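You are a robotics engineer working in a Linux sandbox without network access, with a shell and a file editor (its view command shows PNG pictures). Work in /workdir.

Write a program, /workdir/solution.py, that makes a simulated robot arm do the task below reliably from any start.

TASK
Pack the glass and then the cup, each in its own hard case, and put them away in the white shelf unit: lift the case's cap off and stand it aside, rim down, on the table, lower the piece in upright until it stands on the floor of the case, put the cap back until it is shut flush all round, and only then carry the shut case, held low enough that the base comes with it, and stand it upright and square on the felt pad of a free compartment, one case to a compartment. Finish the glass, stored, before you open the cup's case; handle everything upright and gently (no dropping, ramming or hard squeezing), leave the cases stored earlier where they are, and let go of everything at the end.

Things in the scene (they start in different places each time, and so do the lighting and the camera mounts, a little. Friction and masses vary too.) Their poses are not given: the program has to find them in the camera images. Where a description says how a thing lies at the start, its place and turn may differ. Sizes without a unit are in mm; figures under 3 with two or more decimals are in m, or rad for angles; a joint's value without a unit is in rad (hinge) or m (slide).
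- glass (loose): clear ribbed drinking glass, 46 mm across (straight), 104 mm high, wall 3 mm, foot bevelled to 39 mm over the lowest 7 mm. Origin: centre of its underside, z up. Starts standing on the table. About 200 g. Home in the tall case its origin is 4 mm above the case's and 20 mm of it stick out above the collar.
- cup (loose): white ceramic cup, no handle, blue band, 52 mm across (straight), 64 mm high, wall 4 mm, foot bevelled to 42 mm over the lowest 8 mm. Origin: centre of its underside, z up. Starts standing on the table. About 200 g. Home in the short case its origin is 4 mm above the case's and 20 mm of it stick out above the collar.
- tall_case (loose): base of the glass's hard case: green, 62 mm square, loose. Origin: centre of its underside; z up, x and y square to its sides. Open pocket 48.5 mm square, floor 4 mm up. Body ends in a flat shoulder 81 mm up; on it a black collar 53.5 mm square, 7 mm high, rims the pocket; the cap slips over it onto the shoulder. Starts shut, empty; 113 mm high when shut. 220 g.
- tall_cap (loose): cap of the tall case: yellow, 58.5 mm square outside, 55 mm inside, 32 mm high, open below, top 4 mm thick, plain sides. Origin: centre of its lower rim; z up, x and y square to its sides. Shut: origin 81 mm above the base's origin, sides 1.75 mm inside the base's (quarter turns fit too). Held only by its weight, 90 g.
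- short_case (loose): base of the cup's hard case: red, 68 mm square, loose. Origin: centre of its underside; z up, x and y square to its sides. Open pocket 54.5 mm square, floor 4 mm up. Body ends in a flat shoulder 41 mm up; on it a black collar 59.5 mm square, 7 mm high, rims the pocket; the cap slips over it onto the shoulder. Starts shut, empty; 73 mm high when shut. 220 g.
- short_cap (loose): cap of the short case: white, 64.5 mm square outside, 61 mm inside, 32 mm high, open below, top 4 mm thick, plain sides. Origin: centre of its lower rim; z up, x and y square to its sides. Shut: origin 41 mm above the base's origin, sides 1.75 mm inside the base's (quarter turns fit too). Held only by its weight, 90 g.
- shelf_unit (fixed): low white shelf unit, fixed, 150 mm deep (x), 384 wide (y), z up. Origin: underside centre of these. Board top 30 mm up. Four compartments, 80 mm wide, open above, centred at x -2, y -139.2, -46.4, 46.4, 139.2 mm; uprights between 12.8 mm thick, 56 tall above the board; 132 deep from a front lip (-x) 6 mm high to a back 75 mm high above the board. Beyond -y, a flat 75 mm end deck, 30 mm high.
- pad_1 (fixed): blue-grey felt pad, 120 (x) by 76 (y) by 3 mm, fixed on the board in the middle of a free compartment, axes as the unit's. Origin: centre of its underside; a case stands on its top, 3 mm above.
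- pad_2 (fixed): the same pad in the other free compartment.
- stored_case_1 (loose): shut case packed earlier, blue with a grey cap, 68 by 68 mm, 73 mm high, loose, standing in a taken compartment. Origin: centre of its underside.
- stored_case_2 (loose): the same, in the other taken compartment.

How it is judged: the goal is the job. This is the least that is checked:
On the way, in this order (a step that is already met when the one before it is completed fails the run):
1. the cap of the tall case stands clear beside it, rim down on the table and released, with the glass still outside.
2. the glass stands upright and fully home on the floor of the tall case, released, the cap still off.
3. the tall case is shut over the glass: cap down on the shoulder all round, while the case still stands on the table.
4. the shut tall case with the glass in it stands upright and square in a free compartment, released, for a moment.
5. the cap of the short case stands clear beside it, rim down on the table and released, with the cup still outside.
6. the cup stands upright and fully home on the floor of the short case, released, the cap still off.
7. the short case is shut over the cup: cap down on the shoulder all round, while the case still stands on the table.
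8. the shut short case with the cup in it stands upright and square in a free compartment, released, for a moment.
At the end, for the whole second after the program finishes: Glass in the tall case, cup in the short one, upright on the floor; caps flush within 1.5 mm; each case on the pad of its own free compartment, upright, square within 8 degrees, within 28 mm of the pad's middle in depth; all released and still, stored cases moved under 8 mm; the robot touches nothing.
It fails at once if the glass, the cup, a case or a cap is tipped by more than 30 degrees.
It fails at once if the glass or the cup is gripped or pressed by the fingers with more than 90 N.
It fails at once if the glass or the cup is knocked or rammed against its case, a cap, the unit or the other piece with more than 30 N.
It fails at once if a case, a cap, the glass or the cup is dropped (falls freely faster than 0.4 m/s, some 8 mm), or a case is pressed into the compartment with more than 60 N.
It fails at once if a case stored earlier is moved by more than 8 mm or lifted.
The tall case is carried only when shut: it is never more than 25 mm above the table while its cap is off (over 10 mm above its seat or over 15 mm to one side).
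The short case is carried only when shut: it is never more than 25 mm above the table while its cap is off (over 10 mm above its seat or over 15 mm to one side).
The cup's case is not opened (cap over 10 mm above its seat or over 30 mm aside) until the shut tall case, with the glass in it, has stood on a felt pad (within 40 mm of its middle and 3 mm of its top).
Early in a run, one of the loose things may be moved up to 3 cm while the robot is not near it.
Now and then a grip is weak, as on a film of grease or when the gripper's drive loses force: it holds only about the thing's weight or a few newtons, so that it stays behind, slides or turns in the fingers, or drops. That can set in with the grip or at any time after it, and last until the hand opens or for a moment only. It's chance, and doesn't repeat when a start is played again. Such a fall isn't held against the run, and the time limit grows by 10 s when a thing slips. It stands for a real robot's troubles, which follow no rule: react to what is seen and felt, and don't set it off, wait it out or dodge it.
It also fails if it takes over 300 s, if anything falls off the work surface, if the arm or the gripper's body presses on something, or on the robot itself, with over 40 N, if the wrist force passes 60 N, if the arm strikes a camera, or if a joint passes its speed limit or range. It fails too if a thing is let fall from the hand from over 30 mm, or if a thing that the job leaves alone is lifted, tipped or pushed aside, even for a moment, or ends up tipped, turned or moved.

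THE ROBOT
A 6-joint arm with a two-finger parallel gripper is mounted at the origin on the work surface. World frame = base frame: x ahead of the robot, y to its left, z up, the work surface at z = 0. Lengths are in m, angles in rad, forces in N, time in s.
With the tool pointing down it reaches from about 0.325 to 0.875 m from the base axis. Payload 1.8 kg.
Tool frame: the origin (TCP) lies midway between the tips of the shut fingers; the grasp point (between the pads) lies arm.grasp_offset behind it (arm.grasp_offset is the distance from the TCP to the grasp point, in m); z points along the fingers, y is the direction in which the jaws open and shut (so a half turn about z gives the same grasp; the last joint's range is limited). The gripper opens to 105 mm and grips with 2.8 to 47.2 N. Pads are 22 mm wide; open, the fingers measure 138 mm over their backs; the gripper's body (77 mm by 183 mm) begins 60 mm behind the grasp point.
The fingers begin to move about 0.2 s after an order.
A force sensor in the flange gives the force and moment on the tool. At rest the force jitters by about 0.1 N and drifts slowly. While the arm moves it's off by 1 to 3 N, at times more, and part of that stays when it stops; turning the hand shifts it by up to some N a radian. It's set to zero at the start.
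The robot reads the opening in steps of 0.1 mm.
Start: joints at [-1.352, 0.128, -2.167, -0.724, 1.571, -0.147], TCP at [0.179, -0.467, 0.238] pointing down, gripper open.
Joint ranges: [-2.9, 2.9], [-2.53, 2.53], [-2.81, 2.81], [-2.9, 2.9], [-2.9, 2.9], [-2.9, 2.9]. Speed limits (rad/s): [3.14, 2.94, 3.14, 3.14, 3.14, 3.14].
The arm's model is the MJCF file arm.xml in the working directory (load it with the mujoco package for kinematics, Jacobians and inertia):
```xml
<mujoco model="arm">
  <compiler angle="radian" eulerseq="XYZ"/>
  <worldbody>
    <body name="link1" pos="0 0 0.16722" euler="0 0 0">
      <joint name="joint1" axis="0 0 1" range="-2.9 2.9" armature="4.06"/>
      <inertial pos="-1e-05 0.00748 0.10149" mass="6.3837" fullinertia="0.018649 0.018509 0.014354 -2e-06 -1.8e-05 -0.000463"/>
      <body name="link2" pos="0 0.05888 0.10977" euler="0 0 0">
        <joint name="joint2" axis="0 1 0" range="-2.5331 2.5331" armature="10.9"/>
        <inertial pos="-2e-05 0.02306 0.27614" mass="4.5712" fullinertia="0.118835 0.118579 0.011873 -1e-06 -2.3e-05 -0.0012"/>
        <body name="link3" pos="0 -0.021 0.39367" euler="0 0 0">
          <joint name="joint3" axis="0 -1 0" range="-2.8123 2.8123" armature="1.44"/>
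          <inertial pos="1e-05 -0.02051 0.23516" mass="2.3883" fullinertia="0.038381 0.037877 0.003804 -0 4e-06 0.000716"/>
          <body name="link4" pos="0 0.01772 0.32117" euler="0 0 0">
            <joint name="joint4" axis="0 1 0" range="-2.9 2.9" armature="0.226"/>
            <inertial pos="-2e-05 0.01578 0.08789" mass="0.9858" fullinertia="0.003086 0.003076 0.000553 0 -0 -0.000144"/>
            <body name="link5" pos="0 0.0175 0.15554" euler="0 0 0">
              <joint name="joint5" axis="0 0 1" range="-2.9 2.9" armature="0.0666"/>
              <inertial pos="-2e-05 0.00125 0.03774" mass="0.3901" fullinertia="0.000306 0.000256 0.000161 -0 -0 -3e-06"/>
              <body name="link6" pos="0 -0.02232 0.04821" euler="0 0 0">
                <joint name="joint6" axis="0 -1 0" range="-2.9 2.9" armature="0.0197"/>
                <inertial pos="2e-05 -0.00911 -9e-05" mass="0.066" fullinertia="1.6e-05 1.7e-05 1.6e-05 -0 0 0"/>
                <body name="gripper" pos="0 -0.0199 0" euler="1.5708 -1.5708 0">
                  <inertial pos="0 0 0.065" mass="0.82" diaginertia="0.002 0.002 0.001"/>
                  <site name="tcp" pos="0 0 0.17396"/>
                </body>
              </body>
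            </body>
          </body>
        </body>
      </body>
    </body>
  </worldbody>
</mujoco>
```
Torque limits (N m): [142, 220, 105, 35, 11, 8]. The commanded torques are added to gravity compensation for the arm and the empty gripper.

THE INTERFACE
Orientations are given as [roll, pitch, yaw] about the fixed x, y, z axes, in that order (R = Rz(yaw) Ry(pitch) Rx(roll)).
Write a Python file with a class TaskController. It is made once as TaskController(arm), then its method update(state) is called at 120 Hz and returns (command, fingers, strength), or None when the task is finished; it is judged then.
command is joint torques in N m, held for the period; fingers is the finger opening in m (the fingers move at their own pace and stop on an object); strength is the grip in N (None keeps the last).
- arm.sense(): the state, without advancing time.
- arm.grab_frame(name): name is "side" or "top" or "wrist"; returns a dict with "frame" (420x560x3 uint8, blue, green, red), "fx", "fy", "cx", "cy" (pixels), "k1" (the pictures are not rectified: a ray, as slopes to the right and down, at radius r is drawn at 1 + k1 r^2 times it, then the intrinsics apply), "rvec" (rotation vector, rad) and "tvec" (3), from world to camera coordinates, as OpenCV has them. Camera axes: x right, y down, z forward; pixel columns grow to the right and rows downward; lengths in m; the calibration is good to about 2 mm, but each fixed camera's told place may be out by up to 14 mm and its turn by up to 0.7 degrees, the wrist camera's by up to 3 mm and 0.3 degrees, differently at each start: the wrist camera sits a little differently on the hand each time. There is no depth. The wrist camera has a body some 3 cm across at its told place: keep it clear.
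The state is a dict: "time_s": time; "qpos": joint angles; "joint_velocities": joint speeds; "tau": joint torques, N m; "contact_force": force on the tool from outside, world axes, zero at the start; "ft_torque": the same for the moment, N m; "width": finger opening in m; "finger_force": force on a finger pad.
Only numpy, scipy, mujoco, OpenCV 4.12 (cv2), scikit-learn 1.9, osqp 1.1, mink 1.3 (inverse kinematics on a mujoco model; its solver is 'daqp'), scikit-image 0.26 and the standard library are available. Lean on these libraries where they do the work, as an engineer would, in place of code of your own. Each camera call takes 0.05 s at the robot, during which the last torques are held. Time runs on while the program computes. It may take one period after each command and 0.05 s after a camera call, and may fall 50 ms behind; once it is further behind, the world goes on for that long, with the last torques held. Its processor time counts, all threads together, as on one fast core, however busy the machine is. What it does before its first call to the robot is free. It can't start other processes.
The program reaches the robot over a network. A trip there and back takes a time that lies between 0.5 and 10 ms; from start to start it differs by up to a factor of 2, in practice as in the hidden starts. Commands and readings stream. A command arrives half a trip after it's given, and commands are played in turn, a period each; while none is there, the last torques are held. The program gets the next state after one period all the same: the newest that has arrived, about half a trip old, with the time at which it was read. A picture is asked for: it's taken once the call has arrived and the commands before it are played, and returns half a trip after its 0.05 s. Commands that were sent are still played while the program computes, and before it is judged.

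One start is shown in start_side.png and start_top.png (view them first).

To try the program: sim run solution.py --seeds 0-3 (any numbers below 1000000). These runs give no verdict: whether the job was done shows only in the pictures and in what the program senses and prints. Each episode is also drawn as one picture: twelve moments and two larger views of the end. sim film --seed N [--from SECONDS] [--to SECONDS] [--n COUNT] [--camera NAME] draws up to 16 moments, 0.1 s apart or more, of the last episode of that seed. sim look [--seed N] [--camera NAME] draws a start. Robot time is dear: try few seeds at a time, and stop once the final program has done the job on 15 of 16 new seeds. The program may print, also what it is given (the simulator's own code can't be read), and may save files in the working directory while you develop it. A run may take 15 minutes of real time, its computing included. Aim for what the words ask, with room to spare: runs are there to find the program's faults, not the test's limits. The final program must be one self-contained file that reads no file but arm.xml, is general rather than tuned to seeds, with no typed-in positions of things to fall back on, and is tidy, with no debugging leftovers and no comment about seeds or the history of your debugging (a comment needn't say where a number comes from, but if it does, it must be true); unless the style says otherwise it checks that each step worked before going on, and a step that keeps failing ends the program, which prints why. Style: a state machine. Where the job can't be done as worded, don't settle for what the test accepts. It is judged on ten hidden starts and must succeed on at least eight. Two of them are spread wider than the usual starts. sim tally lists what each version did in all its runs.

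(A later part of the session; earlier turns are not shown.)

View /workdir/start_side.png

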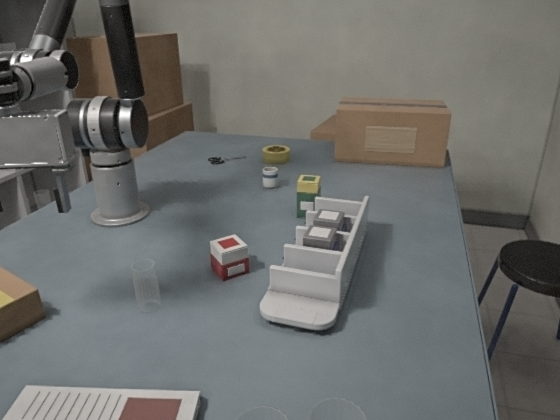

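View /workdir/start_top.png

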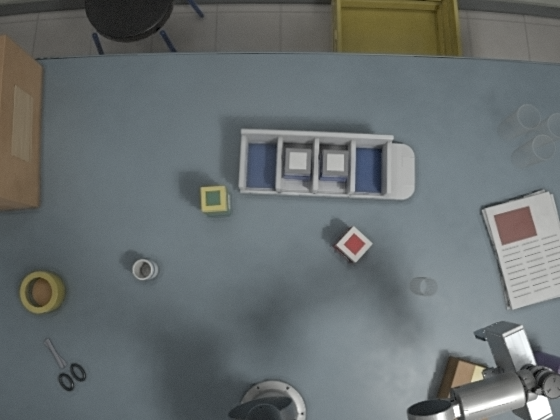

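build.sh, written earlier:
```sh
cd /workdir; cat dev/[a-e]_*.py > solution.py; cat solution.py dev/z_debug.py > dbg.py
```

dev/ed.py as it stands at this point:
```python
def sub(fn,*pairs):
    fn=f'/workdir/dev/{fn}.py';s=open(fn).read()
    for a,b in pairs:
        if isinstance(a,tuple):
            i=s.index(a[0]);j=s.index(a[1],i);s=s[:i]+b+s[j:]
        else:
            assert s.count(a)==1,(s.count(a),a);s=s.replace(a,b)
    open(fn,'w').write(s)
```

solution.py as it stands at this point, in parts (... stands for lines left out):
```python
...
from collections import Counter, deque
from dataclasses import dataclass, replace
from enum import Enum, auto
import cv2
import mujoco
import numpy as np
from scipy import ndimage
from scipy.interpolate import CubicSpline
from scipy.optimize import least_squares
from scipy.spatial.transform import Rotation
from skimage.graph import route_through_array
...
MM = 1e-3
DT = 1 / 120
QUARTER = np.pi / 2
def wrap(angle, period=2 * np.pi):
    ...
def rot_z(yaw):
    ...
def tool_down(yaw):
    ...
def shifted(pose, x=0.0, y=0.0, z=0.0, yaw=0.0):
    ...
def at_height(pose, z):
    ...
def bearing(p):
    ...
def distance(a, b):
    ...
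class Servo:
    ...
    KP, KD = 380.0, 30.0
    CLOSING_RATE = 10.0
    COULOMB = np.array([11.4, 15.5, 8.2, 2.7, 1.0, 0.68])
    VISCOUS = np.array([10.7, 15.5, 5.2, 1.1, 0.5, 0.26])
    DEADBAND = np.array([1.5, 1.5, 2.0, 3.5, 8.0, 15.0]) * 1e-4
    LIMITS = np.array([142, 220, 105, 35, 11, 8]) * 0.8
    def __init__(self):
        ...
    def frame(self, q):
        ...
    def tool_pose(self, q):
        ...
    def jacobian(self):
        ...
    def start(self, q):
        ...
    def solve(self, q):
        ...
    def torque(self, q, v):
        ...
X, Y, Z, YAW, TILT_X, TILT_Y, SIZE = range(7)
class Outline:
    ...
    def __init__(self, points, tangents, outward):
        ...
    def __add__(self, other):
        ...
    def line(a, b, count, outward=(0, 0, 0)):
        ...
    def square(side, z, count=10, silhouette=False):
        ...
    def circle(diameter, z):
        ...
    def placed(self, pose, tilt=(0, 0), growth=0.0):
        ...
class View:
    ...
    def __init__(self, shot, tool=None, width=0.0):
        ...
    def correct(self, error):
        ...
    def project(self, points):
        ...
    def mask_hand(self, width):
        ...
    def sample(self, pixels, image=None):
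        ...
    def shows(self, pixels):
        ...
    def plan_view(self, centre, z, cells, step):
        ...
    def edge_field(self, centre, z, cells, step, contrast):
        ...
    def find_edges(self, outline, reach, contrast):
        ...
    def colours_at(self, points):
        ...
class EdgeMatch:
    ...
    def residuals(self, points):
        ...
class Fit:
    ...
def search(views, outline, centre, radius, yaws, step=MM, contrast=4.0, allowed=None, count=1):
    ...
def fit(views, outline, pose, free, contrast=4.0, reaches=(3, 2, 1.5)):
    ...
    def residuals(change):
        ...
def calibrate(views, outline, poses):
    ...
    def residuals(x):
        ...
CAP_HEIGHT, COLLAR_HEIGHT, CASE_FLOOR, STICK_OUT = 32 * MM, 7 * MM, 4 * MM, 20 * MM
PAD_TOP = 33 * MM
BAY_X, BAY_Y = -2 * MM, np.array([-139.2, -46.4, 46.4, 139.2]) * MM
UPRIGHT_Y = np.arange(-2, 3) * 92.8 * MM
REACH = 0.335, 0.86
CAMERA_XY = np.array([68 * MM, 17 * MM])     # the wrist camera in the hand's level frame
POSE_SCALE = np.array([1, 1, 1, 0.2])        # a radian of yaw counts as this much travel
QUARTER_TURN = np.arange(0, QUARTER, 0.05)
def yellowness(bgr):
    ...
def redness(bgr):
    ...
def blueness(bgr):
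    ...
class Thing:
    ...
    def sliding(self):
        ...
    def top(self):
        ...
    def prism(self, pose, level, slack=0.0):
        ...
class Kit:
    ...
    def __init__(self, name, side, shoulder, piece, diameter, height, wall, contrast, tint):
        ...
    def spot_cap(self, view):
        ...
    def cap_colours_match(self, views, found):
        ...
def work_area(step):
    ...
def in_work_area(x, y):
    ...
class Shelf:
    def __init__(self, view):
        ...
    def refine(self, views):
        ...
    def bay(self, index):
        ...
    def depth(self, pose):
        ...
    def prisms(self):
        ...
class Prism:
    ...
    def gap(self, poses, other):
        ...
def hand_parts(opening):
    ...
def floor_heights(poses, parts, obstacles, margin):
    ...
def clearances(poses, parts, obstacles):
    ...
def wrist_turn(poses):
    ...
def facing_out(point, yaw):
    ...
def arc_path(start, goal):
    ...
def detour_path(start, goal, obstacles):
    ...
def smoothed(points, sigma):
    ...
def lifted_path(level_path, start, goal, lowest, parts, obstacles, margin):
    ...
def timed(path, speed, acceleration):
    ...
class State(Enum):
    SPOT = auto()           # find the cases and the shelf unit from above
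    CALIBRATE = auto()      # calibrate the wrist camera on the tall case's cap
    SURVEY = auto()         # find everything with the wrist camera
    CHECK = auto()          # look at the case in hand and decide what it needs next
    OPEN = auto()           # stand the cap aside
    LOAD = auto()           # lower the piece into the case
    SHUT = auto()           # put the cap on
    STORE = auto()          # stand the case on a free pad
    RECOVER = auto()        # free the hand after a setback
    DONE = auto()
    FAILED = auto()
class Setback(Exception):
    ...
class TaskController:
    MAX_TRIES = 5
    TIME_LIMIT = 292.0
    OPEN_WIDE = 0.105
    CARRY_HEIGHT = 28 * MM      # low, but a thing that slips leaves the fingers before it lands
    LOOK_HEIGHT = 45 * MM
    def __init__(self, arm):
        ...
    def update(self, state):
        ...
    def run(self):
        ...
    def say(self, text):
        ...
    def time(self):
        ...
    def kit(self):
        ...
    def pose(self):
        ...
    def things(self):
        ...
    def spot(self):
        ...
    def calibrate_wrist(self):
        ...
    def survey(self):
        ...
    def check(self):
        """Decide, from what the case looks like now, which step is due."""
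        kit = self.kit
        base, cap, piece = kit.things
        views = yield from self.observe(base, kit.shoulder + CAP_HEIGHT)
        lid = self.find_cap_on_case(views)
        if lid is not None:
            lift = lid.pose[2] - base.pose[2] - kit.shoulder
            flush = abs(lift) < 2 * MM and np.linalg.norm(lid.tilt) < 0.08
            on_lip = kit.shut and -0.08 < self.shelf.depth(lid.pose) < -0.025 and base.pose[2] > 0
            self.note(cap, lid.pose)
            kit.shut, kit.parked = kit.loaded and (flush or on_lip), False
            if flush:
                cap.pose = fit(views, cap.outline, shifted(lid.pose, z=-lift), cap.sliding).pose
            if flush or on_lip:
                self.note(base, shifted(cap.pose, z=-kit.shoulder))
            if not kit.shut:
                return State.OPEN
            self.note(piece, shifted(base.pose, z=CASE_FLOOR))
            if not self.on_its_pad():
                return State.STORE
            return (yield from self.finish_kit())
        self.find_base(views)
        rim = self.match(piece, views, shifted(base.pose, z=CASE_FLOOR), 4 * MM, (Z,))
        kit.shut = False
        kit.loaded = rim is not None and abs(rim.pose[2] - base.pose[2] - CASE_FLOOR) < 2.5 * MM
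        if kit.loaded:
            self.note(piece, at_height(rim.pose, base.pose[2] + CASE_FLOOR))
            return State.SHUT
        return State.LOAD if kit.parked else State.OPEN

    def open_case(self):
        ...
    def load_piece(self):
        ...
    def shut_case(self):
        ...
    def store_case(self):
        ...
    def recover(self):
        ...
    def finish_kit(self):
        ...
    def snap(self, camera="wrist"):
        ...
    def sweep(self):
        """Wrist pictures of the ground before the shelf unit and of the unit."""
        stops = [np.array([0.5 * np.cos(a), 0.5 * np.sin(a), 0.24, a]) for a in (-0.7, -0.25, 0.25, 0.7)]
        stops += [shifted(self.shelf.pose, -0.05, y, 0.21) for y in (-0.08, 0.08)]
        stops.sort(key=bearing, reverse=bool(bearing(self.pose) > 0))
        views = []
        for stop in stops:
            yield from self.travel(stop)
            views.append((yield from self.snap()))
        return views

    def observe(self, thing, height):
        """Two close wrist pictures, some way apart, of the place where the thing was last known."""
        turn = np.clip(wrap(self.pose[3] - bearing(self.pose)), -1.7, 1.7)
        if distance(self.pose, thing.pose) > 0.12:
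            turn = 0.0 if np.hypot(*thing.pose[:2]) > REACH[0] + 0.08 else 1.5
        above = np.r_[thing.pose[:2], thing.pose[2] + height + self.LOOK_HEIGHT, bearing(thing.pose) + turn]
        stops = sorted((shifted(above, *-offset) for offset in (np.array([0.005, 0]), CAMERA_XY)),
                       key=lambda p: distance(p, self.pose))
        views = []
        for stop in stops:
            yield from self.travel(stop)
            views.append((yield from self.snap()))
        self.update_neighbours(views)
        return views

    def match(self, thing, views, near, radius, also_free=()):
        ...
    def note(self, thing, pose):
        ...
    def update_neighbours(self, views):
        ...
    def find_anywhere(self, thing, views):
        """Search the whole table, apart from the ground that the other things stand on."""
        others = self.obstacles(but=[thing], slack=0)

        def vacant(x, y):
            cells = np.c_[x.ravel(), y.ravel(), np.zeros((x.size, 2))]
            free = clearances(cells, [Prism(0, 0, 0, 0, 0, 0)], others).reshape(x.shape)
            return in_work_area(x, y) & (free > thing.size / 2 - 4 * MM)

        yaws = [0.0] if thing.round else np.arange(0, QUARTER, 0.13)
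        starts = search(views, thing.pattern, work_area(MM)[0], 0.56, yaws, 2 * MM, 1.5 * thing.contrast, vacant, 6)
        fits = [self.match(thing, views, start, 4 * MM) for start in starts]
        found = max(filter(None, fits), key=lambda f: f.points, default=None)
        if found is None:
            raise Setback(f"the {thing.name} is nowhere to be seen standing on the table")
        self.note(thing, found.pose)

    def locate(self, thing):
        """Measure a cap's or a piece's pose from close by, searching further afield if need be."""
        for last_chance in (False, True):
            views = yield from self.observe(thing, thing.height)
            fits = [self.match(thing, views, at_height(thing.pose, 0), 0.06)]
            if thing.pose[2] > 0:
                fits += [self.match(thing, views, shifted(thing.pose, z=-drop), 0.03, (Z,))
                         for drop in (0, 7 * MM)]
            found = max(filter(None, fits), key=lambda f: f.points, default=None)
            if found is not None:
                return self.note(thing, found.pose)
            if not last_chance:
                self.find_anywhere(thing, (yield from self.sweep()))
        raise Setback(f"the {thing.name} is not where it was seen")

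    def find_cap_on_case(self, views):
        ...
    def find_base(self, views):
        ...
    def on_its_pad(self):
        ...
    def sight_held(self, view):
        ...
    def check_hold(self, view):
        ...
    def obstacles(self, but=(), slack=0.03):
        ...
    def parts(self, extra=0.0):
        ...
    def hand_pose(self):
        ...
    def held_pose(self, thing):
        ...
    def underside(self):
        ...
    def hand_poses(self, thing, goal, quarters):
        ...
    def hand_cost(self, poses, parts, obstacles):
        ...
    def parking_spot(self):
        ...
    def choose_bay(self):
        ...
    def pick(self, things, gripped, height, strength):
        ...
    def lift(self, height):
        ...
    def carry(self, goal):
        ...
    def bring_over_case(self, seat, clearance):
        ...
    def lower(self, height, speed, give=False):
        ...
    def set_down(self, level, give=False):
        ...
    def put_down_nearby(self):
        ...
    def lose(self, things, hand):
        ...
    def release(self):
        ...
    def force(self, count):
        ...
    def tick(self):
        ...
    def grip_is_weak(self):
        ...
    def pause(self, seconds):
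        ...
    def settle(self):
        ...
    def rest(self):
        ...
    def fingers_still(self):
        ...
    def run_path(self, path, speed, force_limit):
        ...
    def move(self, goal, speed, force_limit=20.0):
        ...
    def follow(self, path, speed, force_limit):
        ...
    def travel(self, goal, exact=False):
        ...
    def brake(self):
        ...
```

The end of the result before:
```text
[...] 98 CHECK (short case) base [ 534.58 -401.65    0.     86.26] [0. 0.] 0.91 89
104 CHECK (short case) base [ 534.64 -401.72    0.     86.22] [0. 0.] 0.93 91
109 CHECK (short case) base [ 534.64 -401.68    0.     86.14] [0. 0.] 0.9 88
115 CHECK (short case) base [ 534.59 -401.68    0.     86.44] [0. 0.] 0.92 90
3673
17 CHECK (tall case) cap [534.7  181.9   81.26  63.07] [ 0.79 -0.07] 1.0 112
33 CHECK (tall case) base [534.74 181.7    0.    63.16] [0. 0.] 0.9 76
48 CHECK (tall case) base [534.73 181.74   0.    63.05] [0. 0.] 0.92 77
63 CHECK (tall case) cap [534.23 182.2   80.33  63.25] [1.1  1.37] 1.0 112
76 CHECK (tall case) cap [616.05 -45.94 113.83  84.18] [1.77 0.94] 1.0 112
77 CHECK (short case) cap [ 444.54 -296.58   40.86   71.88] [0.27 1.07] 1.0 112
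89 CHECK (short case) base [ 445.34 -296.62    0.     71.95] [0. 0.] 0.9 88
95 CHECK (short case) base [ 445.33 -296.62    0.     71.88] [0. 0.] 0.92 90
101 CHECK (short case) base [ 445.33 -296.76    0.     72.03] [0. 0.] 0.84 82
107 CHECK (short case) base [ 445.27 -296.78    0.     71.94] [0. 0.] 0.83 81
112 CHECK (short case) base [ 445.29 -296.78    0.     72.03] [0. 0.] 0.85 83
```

```bash
cd /workdir; python - <<'E'
import sys;sys.path.insert(0,'/workdir/dev')
from ed import sub
sub('e_task',
(("        stops = [np.array([0.5","        views = []\n        for stop in stops:\n            yield from self.travel(stop)\n            views.append((yield from self.snap()))\n        return views"),'''        inner = [np.array([0.43 * np.cos(a), 0.43 * np.sin(a), 0.25, a]) for a in (0.75, 0.3, -0.3, -0.75)]
        left, right = (np.array([0.6 * np.cos(a), 0.6 * np.sin(a), 0.25, a]) for a in (0.62, -0.62))
        stops = [right, *(shifted(self.shelf.pose, -0.05, y, 0.21) for y in (-0.08, 0.08)), left, *inner]
        if bearing(self.pose) > 0:
            stops = stops[3::-1] + stops[:3:-1]
'''),
("""        found = max(filter(None, fits), key=lambda f: f.points, default=None)
        if found is None:
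            raise Setback(f"the {thing.name} is nowhere""","""        found = max(filter(None, fits), key=lambda f: f.support, default=None)
        if found is None:
            raise Setback(f"the {thing.name} is nowhere"""),
("""        rim = self.match(piece, views, shifted(base.pose, z=CASE_FLOOR), 4 * MM, (Z,))
""","""        rim = None
        if distance(piece.pose, base.pose) < base.size:
            rim = self.match(piece, views, shifted(base.pose, z=CASE_FLOOR), 4 * MM, (Z,))
"""),
)
E
sh dev/build.sh; rm data/r9443* data/r3673*; time sim run dbg.py --seeds 4,6,7,8,9,10
```

```text
seed 4: ran (147.72 s, 7.86 s of it while the program computed)
  peaks (forces smoothed over 0.04 s; joint_speed as a share of its limit): {'wrist_N': 6.86, 'joint_speed': 0.59}
  printed:
    log 8511
     146.4 s  done: both cases are packed and stored
    cal [ 0.33  1.68 -2.56 -1.89  0.45 -4.6 ] fric [11.8  16.7   8.74  2.84  1.    0.73]
seed 6: ran (175.31 s, 9.54 s of it while the program computed)
  peaks (forces smoothed over 0.04 s; joint_speed as a share of its limit): {'wrist_N': 6.53, 'joint_speed': 0.6}
  printed:
    log 2870
      42.5 s  setback: the grip on the glass is weak
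      42.5 s  RECOVER (tall case)
      99.9 s  setback: the grip on the short cap is weak
      99.9 s  RECOVER (short case)
     138.7 s  setback: the short cap slipped from the fingers
     138.7 s  RECOVER (short case)
     174.0 s  done: both cases are packed and stored
    cal [-0.75 -0.    1.62 -2.74 -0.55 -3.31] fric [11.8  16.73  8.72  2.83  1.    0.73]
seed 7: ran (116.01 s, 17.62 s of it while the program computed)
  peaks (forces smoothed over 0.04 s; joint_speed as a share of its limit): {'wrist_N': 0.88, 'joint_speed': 0.6}
  printed:
    log 8009
      19.2 s  setback: the glass is nowhere to be seen standing on the table
      41.9 s  setback: the glass is nowhere to be seen standing on the table
      65.8 s  setback: the glass is nowhere to be seen standing on the table
      88.8 s  setback: the glass is nowhere to be seen standing on the table
     111.9 s  setback: the glass is nowhere to be seen standing on the table
     111.9 s  giving up: SPOT keeps failing for the tall case (the glass is nowhere to be seen standing on the table)
    cal [ 1.5   0.55  0.29 -4.18  2.32 -3.5 ] fric [12.06 16.31  9.05  2.83  1.    0.74]
seed 8: ran (150.29 s, 8.78 s of it while the program computed)
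  peaks (forces smoothed over 0.04 s; joint_speed as a share of its limit): {'wrist_N': 6.04, 'joint_speed': 0.6}
  printed:
    log 4146
     149.0 s  done: both cases are packed and stored
    cal [ 1.46 -0.39  0.04 -1.59  2.19  2.  ] fric [11.86 16.62  8.66  2.83  1.    0.74]
seed 9: ran (209.29 s, 9.88 s of it while the program computed)
  peaks (forces smoothed over 0.04 s; joint_speed as a share of its limit): {'wrist_N': 7.99, 'joint_speed': 0.61}
  printed:
    log 1495
      79.9 s  setback: the tall cap has shifted in the hand
      79.9 s  RECOVER (tall case)
     121.2 s  setback: the cup slipped from the fingers
     121.2 s  RECOVER (short case)
     137.3 s  setback: the cup caught on the collar
     137.3 s  RECOVER (short case)
     154.7 s  setback: the cup caught on the collar
     154.7 s  RECOVER (short case)
     208.0 s  done: both cases are packed and stored
    cal [-0.84 -0.28  0.45  2.18  1.34 -1.94] fric [11.9  17.19  8.81  2.85  1.    0.73]
seed 10: ran (159.52 s, 8.28 s of it while the program computed)
  peaks (forces smoothed over 0.04 s; joint_speed as a share of its limit): {'wrist_N': 6.74, 'joint_speed': 0.61}
  printed:
    log 2934
     138.2 s  setback: the short cap has shifted in the hand
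     138.2 s  RECOVER (short case)
     158.2 s  done: both cases are packed and stored
    cal [ 1.82 -0.86 -2.28 -1.06 -1.98 -3.02] fric [11.8  16.92  8.77  2.83  1.    0.74]
seed 4 drawn, picture: /workdir/pics/film_18_4.png
seed 6 drawn, picture: /workdir/pics/film_18_6.png
seed 7 drawn, picture: /workdir/pics/film_18_7.png
seed 8 drawn, picture: /workdir/pics/film_18_8.png
seed 9 drawn, picture: /workdir/pics/film_18_9.png
seed 10 drawn, picture: /workdir/pics/film_18_10.png
6 run

real	6m32.352s
user	0m0.032s
sys	0m0.008s
```

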